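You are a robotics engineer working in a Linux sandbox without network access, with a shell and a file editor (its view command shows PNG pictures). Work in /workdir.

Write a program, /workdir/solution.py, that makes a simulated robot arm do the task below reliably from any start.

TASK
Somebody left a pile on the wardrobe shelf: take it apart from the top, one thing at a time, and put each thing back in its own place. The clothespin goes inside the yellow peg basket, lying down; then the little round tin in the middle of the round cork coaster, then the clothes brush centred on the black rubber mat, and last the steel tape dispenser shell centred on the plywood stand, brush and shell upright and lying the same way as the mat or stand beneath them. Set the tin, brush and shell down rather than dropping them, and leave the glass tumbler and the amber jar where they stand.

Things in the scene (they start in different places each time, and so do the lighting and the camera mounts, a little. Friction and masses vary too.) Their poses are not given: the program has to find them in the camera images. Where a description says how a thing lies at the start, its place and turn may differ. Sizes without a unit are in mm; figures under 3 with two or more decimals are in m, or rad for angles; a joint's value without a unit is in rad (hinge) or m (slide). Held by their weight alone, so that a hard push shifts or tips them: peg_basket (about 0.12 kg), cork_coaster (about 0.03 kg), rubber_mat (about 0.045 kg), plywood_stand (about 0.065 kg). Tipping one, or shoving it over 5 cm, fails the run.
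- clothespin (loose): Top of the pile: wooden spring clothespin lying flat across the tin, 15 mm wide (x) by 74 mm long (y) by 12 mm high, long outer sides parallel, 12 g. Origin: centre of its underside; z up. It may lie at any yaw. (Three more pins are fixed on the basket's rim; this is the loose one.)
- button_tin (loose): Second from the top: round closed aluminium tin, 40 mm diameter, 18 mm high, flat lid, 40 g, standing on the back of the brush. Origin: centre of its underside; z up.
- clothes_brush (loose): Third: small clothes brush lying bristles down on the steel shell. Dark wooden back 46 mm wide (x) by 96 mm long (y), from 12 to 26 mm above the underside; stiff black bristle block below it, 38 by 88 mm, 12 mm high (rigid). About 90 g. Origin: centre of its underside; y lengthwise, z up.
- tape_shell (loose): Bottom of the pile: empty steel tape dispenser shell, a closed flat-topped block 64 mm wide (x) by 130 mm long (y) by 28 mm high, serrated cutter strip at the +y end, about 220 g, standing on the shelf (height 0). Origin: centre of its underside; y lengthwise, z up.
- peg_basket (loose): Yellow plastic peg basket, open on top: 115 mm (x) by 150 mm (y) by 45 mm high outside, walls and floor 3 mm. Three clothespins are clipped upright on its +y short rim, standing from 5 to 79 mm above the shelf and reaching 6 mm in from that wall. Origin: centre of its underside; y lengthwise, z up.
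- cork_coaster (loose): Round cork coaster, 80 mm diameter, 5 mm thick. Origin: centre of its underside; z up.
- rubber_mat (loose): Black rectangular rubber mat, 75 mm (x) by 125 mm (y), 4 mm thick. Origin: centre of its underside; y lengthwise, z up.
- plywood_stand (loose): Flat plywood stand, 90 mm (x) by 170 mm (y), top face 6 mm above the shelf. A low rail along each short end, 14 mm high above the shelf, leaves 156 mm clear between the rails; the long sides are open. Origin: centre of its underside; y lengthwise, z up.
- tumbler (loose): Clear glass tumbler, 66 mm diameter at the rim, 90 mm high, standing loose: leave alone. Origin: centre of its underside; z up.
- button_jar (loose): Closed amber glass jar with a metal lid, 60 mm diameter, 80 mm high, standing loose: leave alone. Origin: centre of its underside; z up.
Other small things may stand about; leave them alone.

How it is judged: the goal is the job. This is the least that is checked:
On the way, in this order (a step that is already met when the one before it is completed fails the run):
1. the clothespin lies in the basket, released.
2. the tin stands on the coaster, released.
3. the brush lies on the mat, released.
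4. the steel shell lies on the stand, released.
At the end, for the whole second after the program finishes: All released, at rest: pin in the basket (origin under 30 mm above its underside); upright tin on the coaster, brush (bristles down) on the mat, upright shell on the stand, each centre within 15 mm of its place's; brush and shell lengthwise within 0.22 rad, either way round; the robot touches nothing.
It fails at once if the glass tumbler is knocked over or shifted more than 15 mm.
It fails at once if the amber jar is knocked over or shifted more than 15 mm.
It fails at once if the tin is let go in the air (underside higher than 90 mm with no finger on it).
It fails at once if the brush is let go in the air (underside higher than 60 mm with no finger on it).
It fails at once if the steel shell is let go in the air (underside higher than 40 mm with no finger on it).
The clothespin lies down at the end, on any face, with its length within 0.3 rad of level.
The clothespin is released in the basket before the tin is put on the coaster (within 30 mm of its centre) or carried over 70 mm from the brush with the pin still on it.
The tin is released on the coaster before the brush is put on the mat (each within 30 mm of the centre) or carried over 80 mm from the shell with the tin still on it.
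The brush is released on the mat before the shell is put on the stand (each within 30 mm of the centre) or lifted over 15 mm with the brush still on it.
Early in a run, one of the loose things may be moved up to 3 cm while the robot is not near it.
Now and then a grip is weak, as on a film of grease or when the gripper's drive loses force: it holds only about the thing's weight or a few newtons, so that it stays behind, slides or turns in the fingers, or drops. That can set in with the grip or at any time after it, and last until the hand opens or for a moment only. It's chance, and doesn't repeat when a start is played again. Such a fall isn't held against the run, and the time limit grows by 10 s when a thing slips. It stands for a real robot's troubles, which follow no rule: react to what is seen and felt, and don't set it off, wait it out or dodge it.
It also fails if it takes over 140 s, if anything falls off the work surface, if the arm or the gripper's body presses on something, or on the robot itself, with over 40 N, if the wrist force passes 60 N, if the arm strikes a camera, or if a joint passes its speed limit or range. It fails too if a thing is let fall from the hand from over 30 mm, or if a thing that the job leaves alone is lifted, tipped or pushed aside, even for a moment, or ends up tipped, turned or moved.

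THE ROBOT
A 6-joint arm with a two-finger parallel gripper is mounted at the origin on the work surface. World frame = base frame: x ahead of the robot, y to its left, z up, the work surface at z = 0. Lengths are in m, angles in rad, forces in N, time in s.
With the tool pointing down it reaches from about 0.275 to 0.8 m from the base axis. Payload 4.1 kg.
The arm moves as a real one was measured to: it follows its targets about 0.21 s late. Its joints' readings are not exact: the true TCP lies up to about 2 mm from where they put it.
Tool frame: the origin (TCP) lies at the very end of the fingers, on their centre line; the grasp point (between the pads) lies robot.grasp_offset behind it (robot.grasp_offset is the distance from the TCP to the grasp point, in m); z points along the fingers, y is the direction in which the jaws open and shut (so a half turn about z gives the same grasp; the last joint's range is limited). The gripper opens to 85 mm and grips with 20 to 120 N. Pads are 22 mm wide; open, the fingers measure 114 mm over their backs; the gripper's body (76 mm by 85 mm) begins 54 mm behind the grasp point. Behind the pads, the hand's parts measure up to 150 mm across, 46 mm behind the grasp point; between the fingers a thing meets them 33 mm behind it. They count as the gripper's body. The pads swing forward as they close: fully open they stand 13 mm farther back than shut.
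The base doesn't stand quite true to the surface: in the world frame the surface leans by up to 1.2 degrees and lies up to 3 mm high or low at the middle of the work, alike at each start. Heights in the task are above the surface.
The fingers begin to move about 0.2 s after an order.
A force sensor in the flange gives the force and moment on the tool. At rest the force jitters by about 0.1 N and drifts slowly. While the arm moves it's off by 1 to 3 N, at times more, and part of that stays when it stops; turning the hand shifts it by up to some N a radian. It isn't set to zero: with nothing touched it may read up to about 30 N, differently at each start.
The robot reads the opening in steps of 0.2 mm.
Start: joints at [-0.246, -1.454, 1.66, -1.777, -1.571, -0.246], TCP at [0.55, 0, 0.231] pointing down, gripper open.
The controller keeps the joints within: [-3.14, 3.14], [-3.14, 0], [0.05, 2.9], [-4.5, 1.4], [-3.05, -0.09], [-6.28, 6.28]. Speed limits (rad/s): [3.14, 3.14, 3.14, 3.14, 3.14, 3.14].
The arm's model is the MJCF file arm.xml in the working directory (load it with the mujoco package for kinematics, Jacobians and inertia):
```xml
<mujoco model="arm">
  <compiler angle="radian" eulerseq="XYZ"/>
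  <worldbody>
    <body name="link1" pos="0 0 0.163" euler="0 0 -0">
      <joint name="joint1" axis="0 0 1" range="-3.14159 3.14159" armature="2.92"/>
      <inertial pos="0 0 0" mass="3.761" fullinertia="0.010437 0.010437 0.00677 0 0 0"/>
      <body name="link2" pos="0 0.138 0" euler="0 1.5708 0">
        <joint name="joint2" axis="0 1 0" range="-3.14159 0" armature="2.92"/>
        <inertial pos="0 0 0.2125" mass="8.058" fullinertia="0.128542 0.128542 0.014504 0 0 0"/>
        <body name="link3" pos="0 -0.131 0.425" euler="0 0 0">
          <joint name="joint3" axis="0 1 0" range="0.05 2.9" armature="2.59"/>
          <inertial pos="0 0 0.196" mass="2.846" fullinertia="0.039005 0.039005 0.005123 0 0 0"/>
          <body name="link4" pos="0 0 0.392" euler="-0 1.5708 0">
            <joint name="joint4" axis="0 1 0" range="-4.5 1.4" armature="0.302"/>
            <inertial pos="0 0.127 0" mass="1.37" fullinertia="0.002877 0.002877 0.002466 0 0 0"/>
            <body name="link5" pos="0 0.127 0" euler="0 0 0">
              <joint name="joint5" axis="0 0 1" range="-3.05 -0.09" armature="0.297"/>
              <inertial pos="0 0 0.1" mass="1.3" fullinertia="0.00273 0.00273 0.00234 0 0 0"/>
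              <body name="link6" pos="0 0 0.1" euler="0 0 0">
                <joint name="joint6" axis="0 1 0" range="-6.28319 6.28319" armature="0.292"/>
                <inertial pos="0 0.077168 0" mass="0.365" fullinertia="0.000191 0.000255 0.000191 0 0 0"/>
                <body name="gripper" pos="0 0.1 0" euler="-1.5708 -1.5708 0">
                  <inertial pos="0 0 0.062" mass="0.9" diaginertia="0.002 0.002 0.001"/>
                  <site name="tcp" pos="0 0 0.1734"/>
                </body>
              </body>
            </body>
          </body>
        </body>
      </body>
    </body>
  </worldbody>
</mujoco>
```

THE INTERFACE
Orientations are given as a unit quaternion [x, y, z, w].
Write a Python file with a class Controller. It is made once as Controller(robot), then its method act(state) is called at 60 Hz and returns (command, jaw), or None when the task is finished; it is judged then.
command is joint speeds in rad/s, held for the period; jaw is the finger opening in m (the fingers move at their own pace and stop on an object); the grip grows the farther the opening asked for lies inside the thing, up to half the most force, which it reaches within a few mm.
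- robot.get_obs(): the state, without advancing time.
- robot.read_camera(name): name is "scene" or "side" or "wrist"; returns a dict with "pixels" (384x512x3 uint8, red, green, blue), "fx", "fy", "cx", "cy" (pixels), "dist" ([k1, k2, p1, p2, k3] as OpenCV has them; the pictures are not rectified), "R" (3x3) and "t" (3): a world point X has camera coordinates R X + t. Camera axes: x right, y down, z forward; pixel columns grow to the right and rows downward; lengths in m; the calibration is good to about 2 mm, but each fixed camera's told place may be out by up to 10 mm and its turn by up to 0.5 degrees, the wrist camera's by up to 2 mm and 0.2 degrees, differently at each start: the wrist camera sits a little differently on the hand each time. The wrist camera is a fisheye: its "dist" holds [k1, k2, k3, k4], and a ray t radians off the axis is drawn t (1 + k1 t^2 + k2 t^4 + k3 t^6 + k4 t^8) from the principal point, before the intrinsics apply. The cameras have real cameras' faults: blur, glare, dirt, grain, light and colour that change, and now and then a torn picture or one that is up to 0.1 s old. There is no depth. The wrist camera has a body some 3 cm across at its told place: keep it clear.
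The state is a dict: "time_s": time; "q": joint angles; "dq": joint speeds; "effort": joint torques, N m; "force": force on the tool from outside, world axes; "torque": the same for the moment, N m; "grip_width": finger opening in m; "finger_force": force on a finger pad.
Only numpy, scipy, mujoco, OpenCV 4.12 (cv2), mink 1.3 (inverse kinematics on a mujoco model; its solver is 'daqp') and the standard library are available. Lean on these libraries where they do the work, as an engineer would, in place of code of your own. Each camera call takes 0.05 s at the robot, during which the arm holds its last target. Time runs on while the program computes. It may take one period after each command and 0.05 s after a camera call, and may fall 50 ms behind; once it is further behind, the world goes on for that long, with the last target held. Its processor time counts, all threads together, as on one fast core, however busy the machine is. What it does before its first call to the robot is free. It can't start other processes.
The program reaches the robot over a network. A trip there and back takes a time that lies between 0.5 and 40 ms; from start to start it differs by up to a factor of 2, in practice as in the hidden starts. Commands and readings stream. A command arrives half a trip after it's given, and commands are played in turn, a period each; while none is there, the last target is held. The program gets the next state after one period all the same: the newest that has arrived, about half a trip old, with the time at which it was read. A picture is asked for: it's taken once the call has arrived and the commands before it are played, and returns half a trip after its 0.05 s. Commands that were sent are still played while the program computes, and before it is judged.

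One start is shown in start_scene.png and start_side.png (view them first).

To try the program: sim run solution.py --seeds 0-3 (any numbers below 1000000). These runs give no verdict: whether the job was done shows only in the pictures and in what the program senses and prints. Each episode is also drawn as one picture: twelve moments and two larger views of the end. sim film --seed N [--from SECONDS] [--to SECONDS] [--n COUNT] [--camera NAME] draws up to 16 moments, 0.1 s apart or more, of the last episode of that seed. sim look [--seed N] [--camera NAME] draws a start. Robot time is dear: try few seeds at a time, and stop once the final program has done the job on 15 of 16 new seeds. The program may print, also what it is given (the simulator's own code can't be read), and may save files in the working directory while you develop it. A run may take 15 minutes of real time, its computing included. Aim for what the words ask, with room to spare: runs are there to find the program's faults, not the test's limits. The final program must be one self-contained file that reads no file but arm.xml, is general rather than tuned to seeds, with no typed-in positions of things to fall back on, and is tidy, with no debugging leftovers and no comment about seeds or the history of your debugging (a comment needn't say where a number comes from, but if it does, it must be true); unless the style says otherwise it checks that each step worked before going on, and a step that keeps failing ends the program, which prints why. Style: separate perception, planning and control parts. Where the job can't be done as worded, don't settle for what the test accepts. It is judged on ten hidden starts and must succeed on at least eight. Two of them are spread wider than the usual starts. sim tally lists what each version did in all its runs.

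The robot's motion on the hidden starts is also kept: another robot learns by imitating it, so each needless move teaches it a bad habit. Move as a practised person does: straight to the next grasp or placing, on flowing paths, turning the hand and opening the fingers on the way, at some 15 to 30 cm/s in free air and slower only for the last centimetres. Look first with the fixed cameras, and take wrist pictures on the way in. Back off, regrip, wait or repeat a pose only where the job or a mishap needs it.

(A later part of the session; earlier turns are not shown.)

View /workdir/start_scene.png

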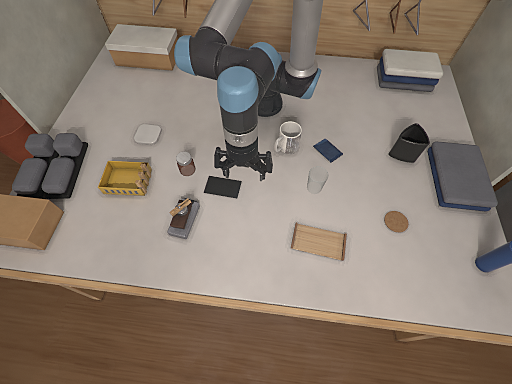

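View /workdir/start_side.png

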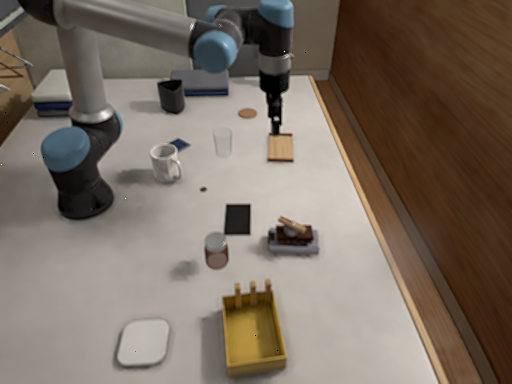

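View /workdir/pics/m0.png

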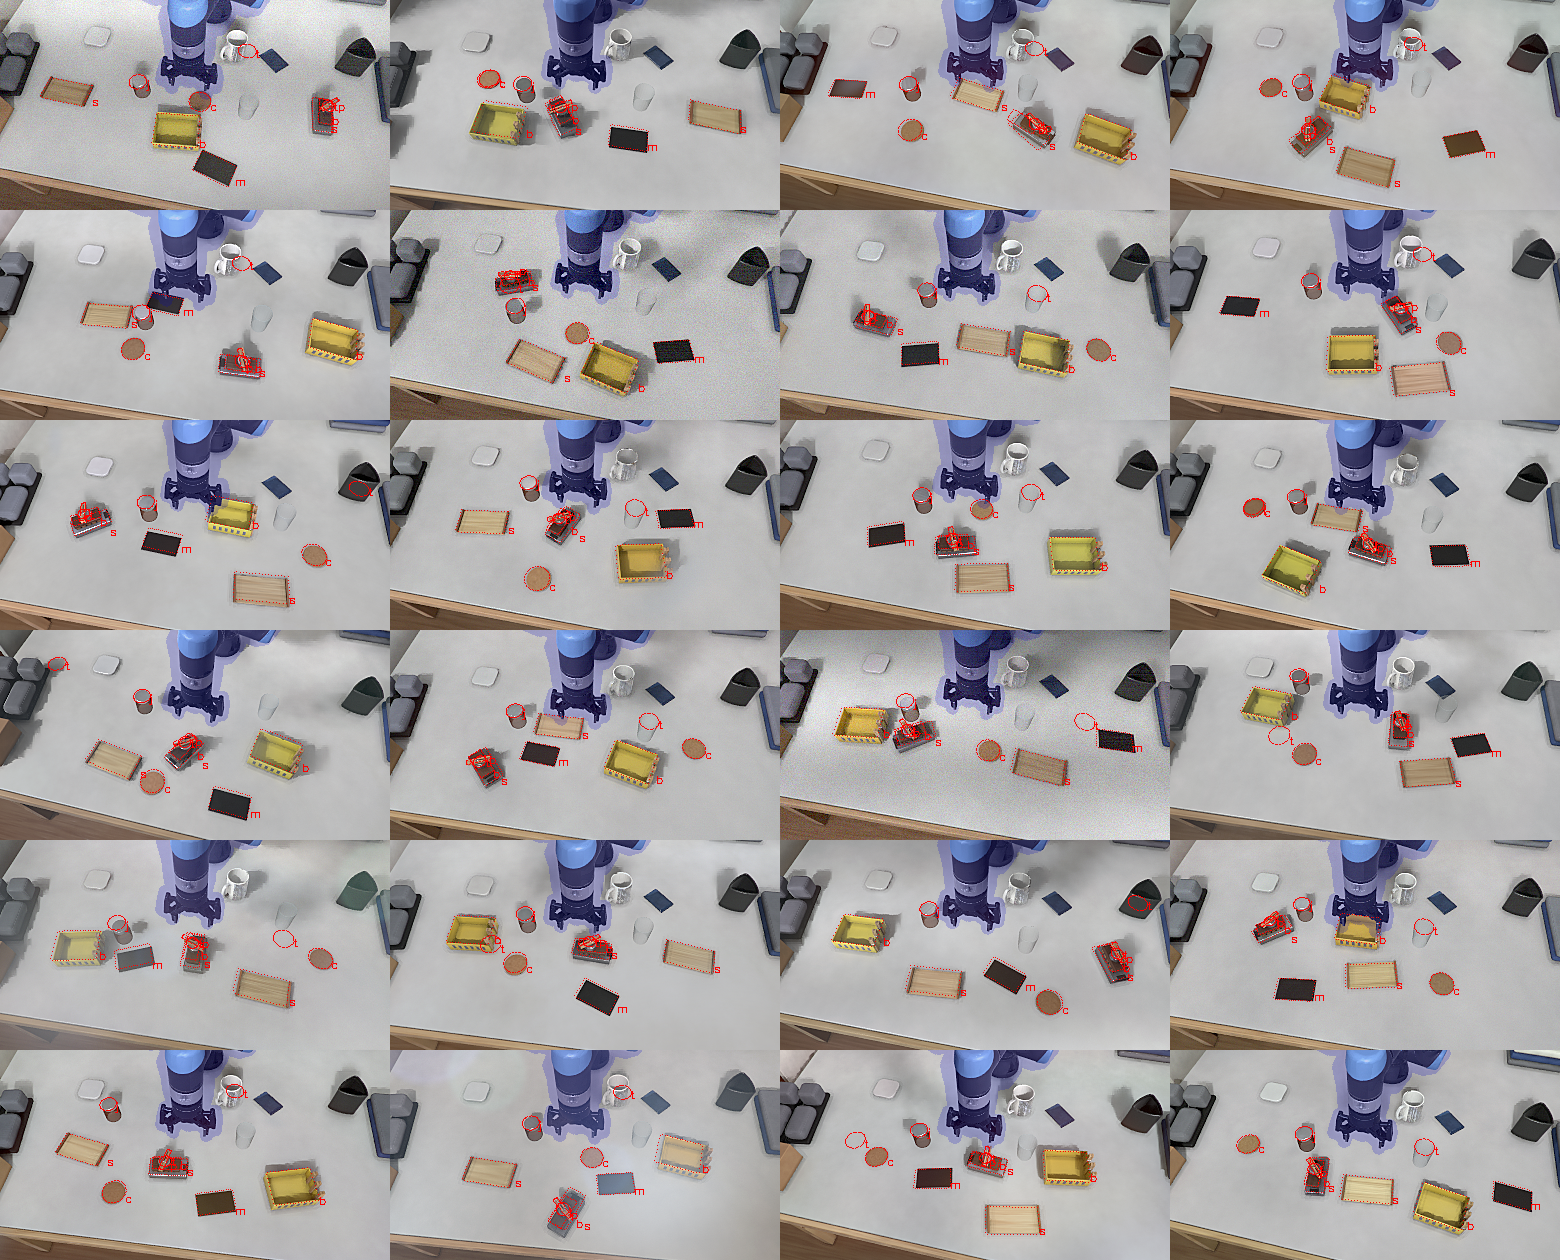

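```bash
cd /workdir; cat > dev/t4.py <<'E'
exec(open('dev/off.py').read())
K=Kinematics();ims=[]
for s in (0,1,5,6,9,14,17,22):
    d=pickle.load(open('data/s%d.pkl'%s,'rb'))
    class R:
        def read_camera(self,n): return d[n][0]
    e=Eyes(R(),K)
    for c,w in(('scene',80),('side',80),('wrist',200)):
        v=e.look(c,d['st'])[0];p=v.project(np.array([.44,.2,.045]))
        im=np.clip((v.pyramid[0][...,::-1]-1)*400+150,0,255).astype(np.uint8)
        ims.append(cv2.resize(cv2.getRectSubPix(im,(w,w),tuple(p)),(260,260),interpolation=cv2.INTER_CUBIC))
sheet(ims,6,'pics/m0.png')
E
OMP_NUM_THREADS=1 python dev/t4.py
```

View /workdir/pics/m0.png

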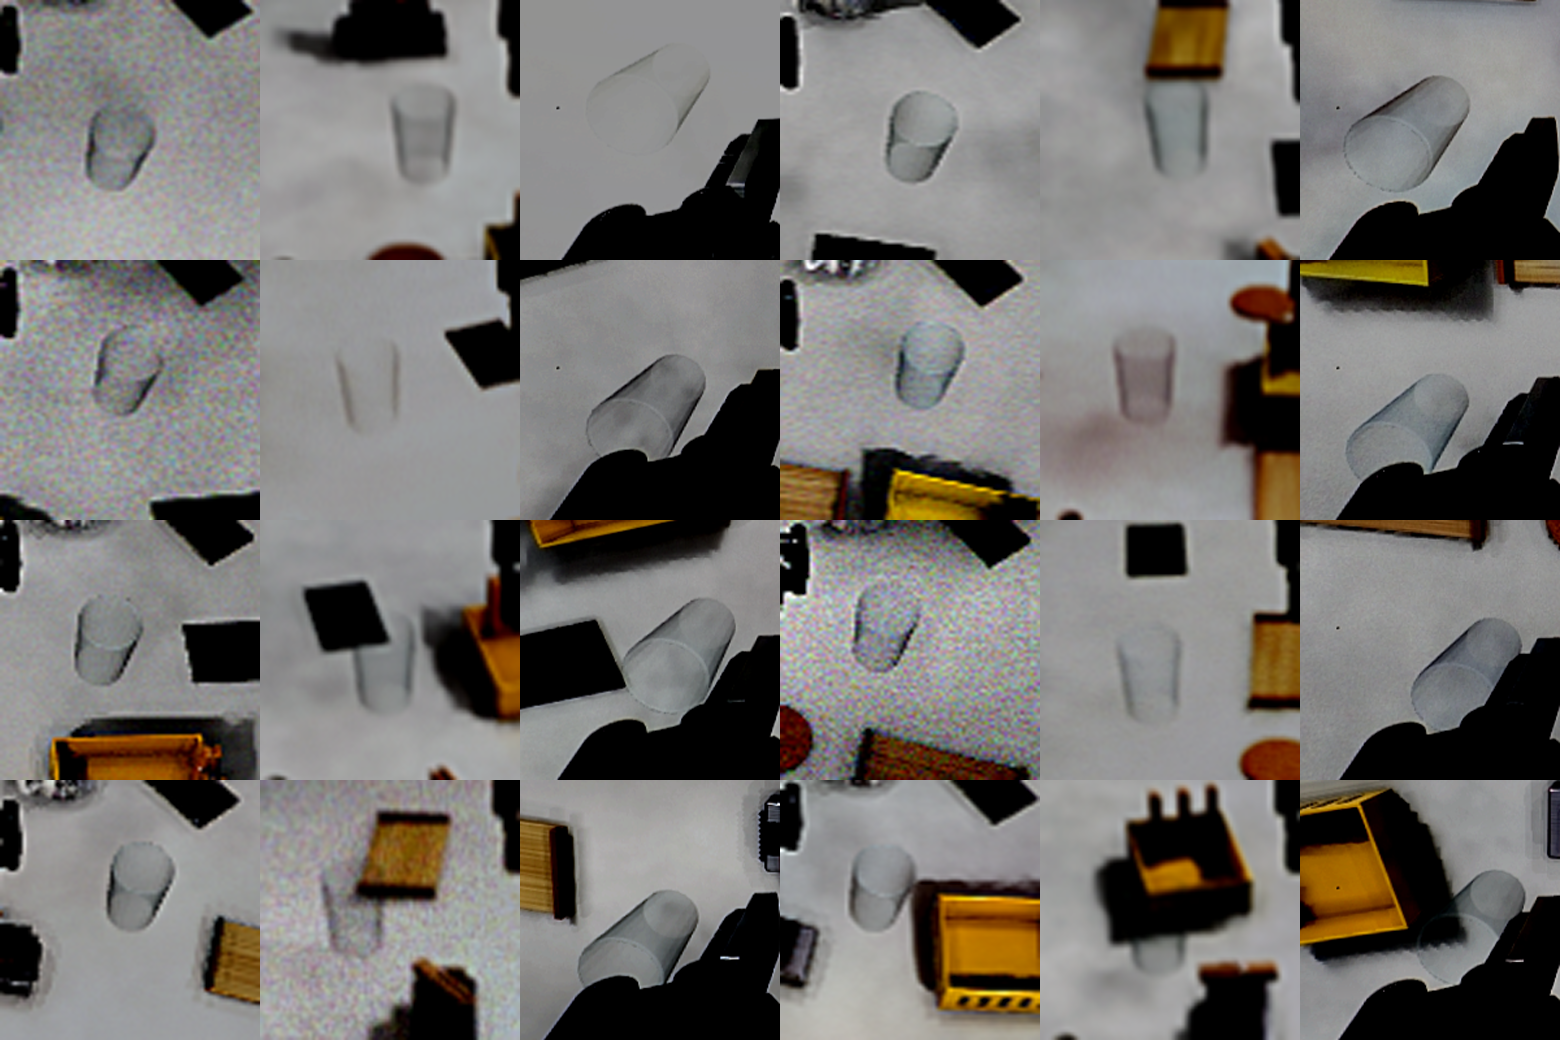

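```bash
cd /workdir; cat > dev/ed.py <<'E'
def edit(*pairs, f='solution.py'):
    s=open(f).read()
    for a,b in pairs:
        assert s.count(a)==1,(s.count(a),a)
        s=s.replace(a,b)
    open(f,'w').write(s)
E
python - <<'E'
import sys;sys.path.insert(0,'dev');from ed import edit
edit(("    round: bool = False\n","    taper: float = 1.0    # size of the underside relative to the top\n    round: bool = False\n"),
("0.090, 'any', round=True","0.090, 'glass', taper=0.8, round=True"),
("at(ring, shape.bottom),","at(shape.taper * ring, shape.bottom),"),
("    return ramp(np.abs(light - 1) + 2","""    if colour == 'glass':
        light = cv2.GaussianBlur(light, (0, 0), 1)
        shade = 1 - light / cv2.blur(cv2.morphologyEx(light, cv2.MORPH_CLOSE, np.ones((31, 31))), (9, 9))
        return ramp(shade, 0.02, 0.08) * ramp(shade + np.abs(warm), 0.4, 0.25)
    return ramp(np.abs(light - 1) + 2"""),
("    def _edges(self, level):","    def _edges(self, level, faint):"),
("""        gain = 1 / (strength * (strength + 0.012 + 2 * np.median(strength[::4, ::4])))
""","""        gain = 1 / (strength * (strength + (0.001 if faint else 0.012) + 2 * np.median(strength[::4, ::4])))
        if faint:
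            gain *= ramp(cv2.dilate(strength, np.ones((5, 5))), 0.05, 0.03)
"""),
("""        key = kind, level
""","""        key, edges = (kind, level), kind in ('edges', 'faint edges')
"""),
("(self._edges(level) if kind == 'edges' else","(self._edges(level, kind == 'faint edges') if edges else"),
("mask]) if kind == 'edges' else","mask]) if edges else"),
("        found = self.sample(self.feature('edges', level), level,","        edges = self.feature('faint edges' if shape.colour == 'glass' else 'edges', level)\n        found = self.sample(edges, level,"),
("""np.tile(rotation[:, 2], (len(walls), 1))""","np.tile(top[rims] - bottom[rims], (14, 1))"),
("""        for name in BYSTANDERS:
            spots""","""        for name in BYSTANDERS:
            for view in views.values():
                view.hide([transform(thing.frame, thing.shape.hull()) for thing in self.things.values()])
            spots"""),
("agreed_score(best) <= least:","agreed_score(best) <= least:"),
)
E
sed -i "s/print(s,'%.2f'%t,/print(s,'%.2f'%t,[round(e.in_scene[b].score,2) for b in BYSTANDERS],/" dev/t3.py; OMP_NUM_THREADS=1 python dev/t3.py
```

```text
0 1.80 [0.6, 0.49] [[455.0, -201.0], [478.0, 186.0]] gap 0.092 basket jar
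1 1.92 [1.0, 0.58] [[466.0, -197.0], [454.0, 207.0]] gap 0.033 basket jar
2 1.83 [0.96, 0.57] [[492.0, -239.0], [418.0, 165.0]] gap 0.050 stand tumbler
3 1.80 [0.87, 0.46] [[476.0, -235.0], [405.0, 164.0]] gap 0.044 basket jar
4 1.82 [0.54, 0.48] [[514.0, -156.0], [468.0, 246.0]] gap 0.024 stand jar
5 1.80 [0.92, 0.3] [[538.0, -235.0], [426.0, 197.0]] gap 0.058 stand jar
6 1.82 [0.74, 0.41] [[445.0, -162.0], [414.0, 219.0]] gap 0.090 basket tumbler
7 1.65 [0.88, 0.57] [[413.0, -207.0], [445.0, 224.0]] gap 0.042 coaster tumbler
8 1.73 [0.86, 0.44] [[445.0, -192.0], [400.0, 291.0]] gap 0.028 mat jar
9 1.92 [0.69, 0.46] [[389.0, -208.0], [440.0, 174.0]] gap 0.062 mat tumbler
10 1.93 [0.96, 0.58] [[463.0, -177.0], [397.0, 188.0]] gap 0.062 mat jar
11 1.93 [1.05, 0.58] [[438.0, -252.0], [420.0, 224.0]] gap 0.030 stand jar
12 1.79 [1.13, 0.48] [[413.0, -227.0], [330.0, 222.0]] gap 0.067 basket tumbler
13 1.57 [1.05, 0.39] [[437.0, -250.0], [424.0, 222.0]] gap 0.036 stand jar
14 1.48 [0.2, 0.44] [[448.0, -245.0], [422.0, 164.0]] gap 0.042 shell jar
15 1.62 [0.95, 0.49] [[315.0, -254.0], [369.0, 282.0]] gap 0.029 basket jar
16 1.96 [0.76, 0.55] [[488.0, -265.0], [357.0, 306.0]] gap 0.029 mat jar
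17 1.85 [0.96, 0.58] [[411.0, -212.0], [414.0, 205.0]] gap 0.061 stand tumbler
18 1.44 [0.73, 0.51] [[404.0, -178.0], [454.0, 177.0]] gap 0.061 mat tumbler
19 1.60 [0.79, 0.58] [[372.0, -243.0], [416.0, 198.0]] gap 0.034 shell jar
20 1.71 [0.92, 0.65] [[358.0, -330.0], [424.0, 172.0]] gap 0.094 stand jar
21 1.95 [0.9, 0.66] [[415.0, -183.0], [412.0, 207.0]] gap 0.035 basket tumbler
22 1.75 [0.91, 0.53] [[449.0, -215.0], [424.0, 164.0]] gap 0.028 basket tumbler
23 1.88 [0.83, 0.63] [[449.0, -227.0], [420.0, 182.0]] gap 0.039 shell jar
```

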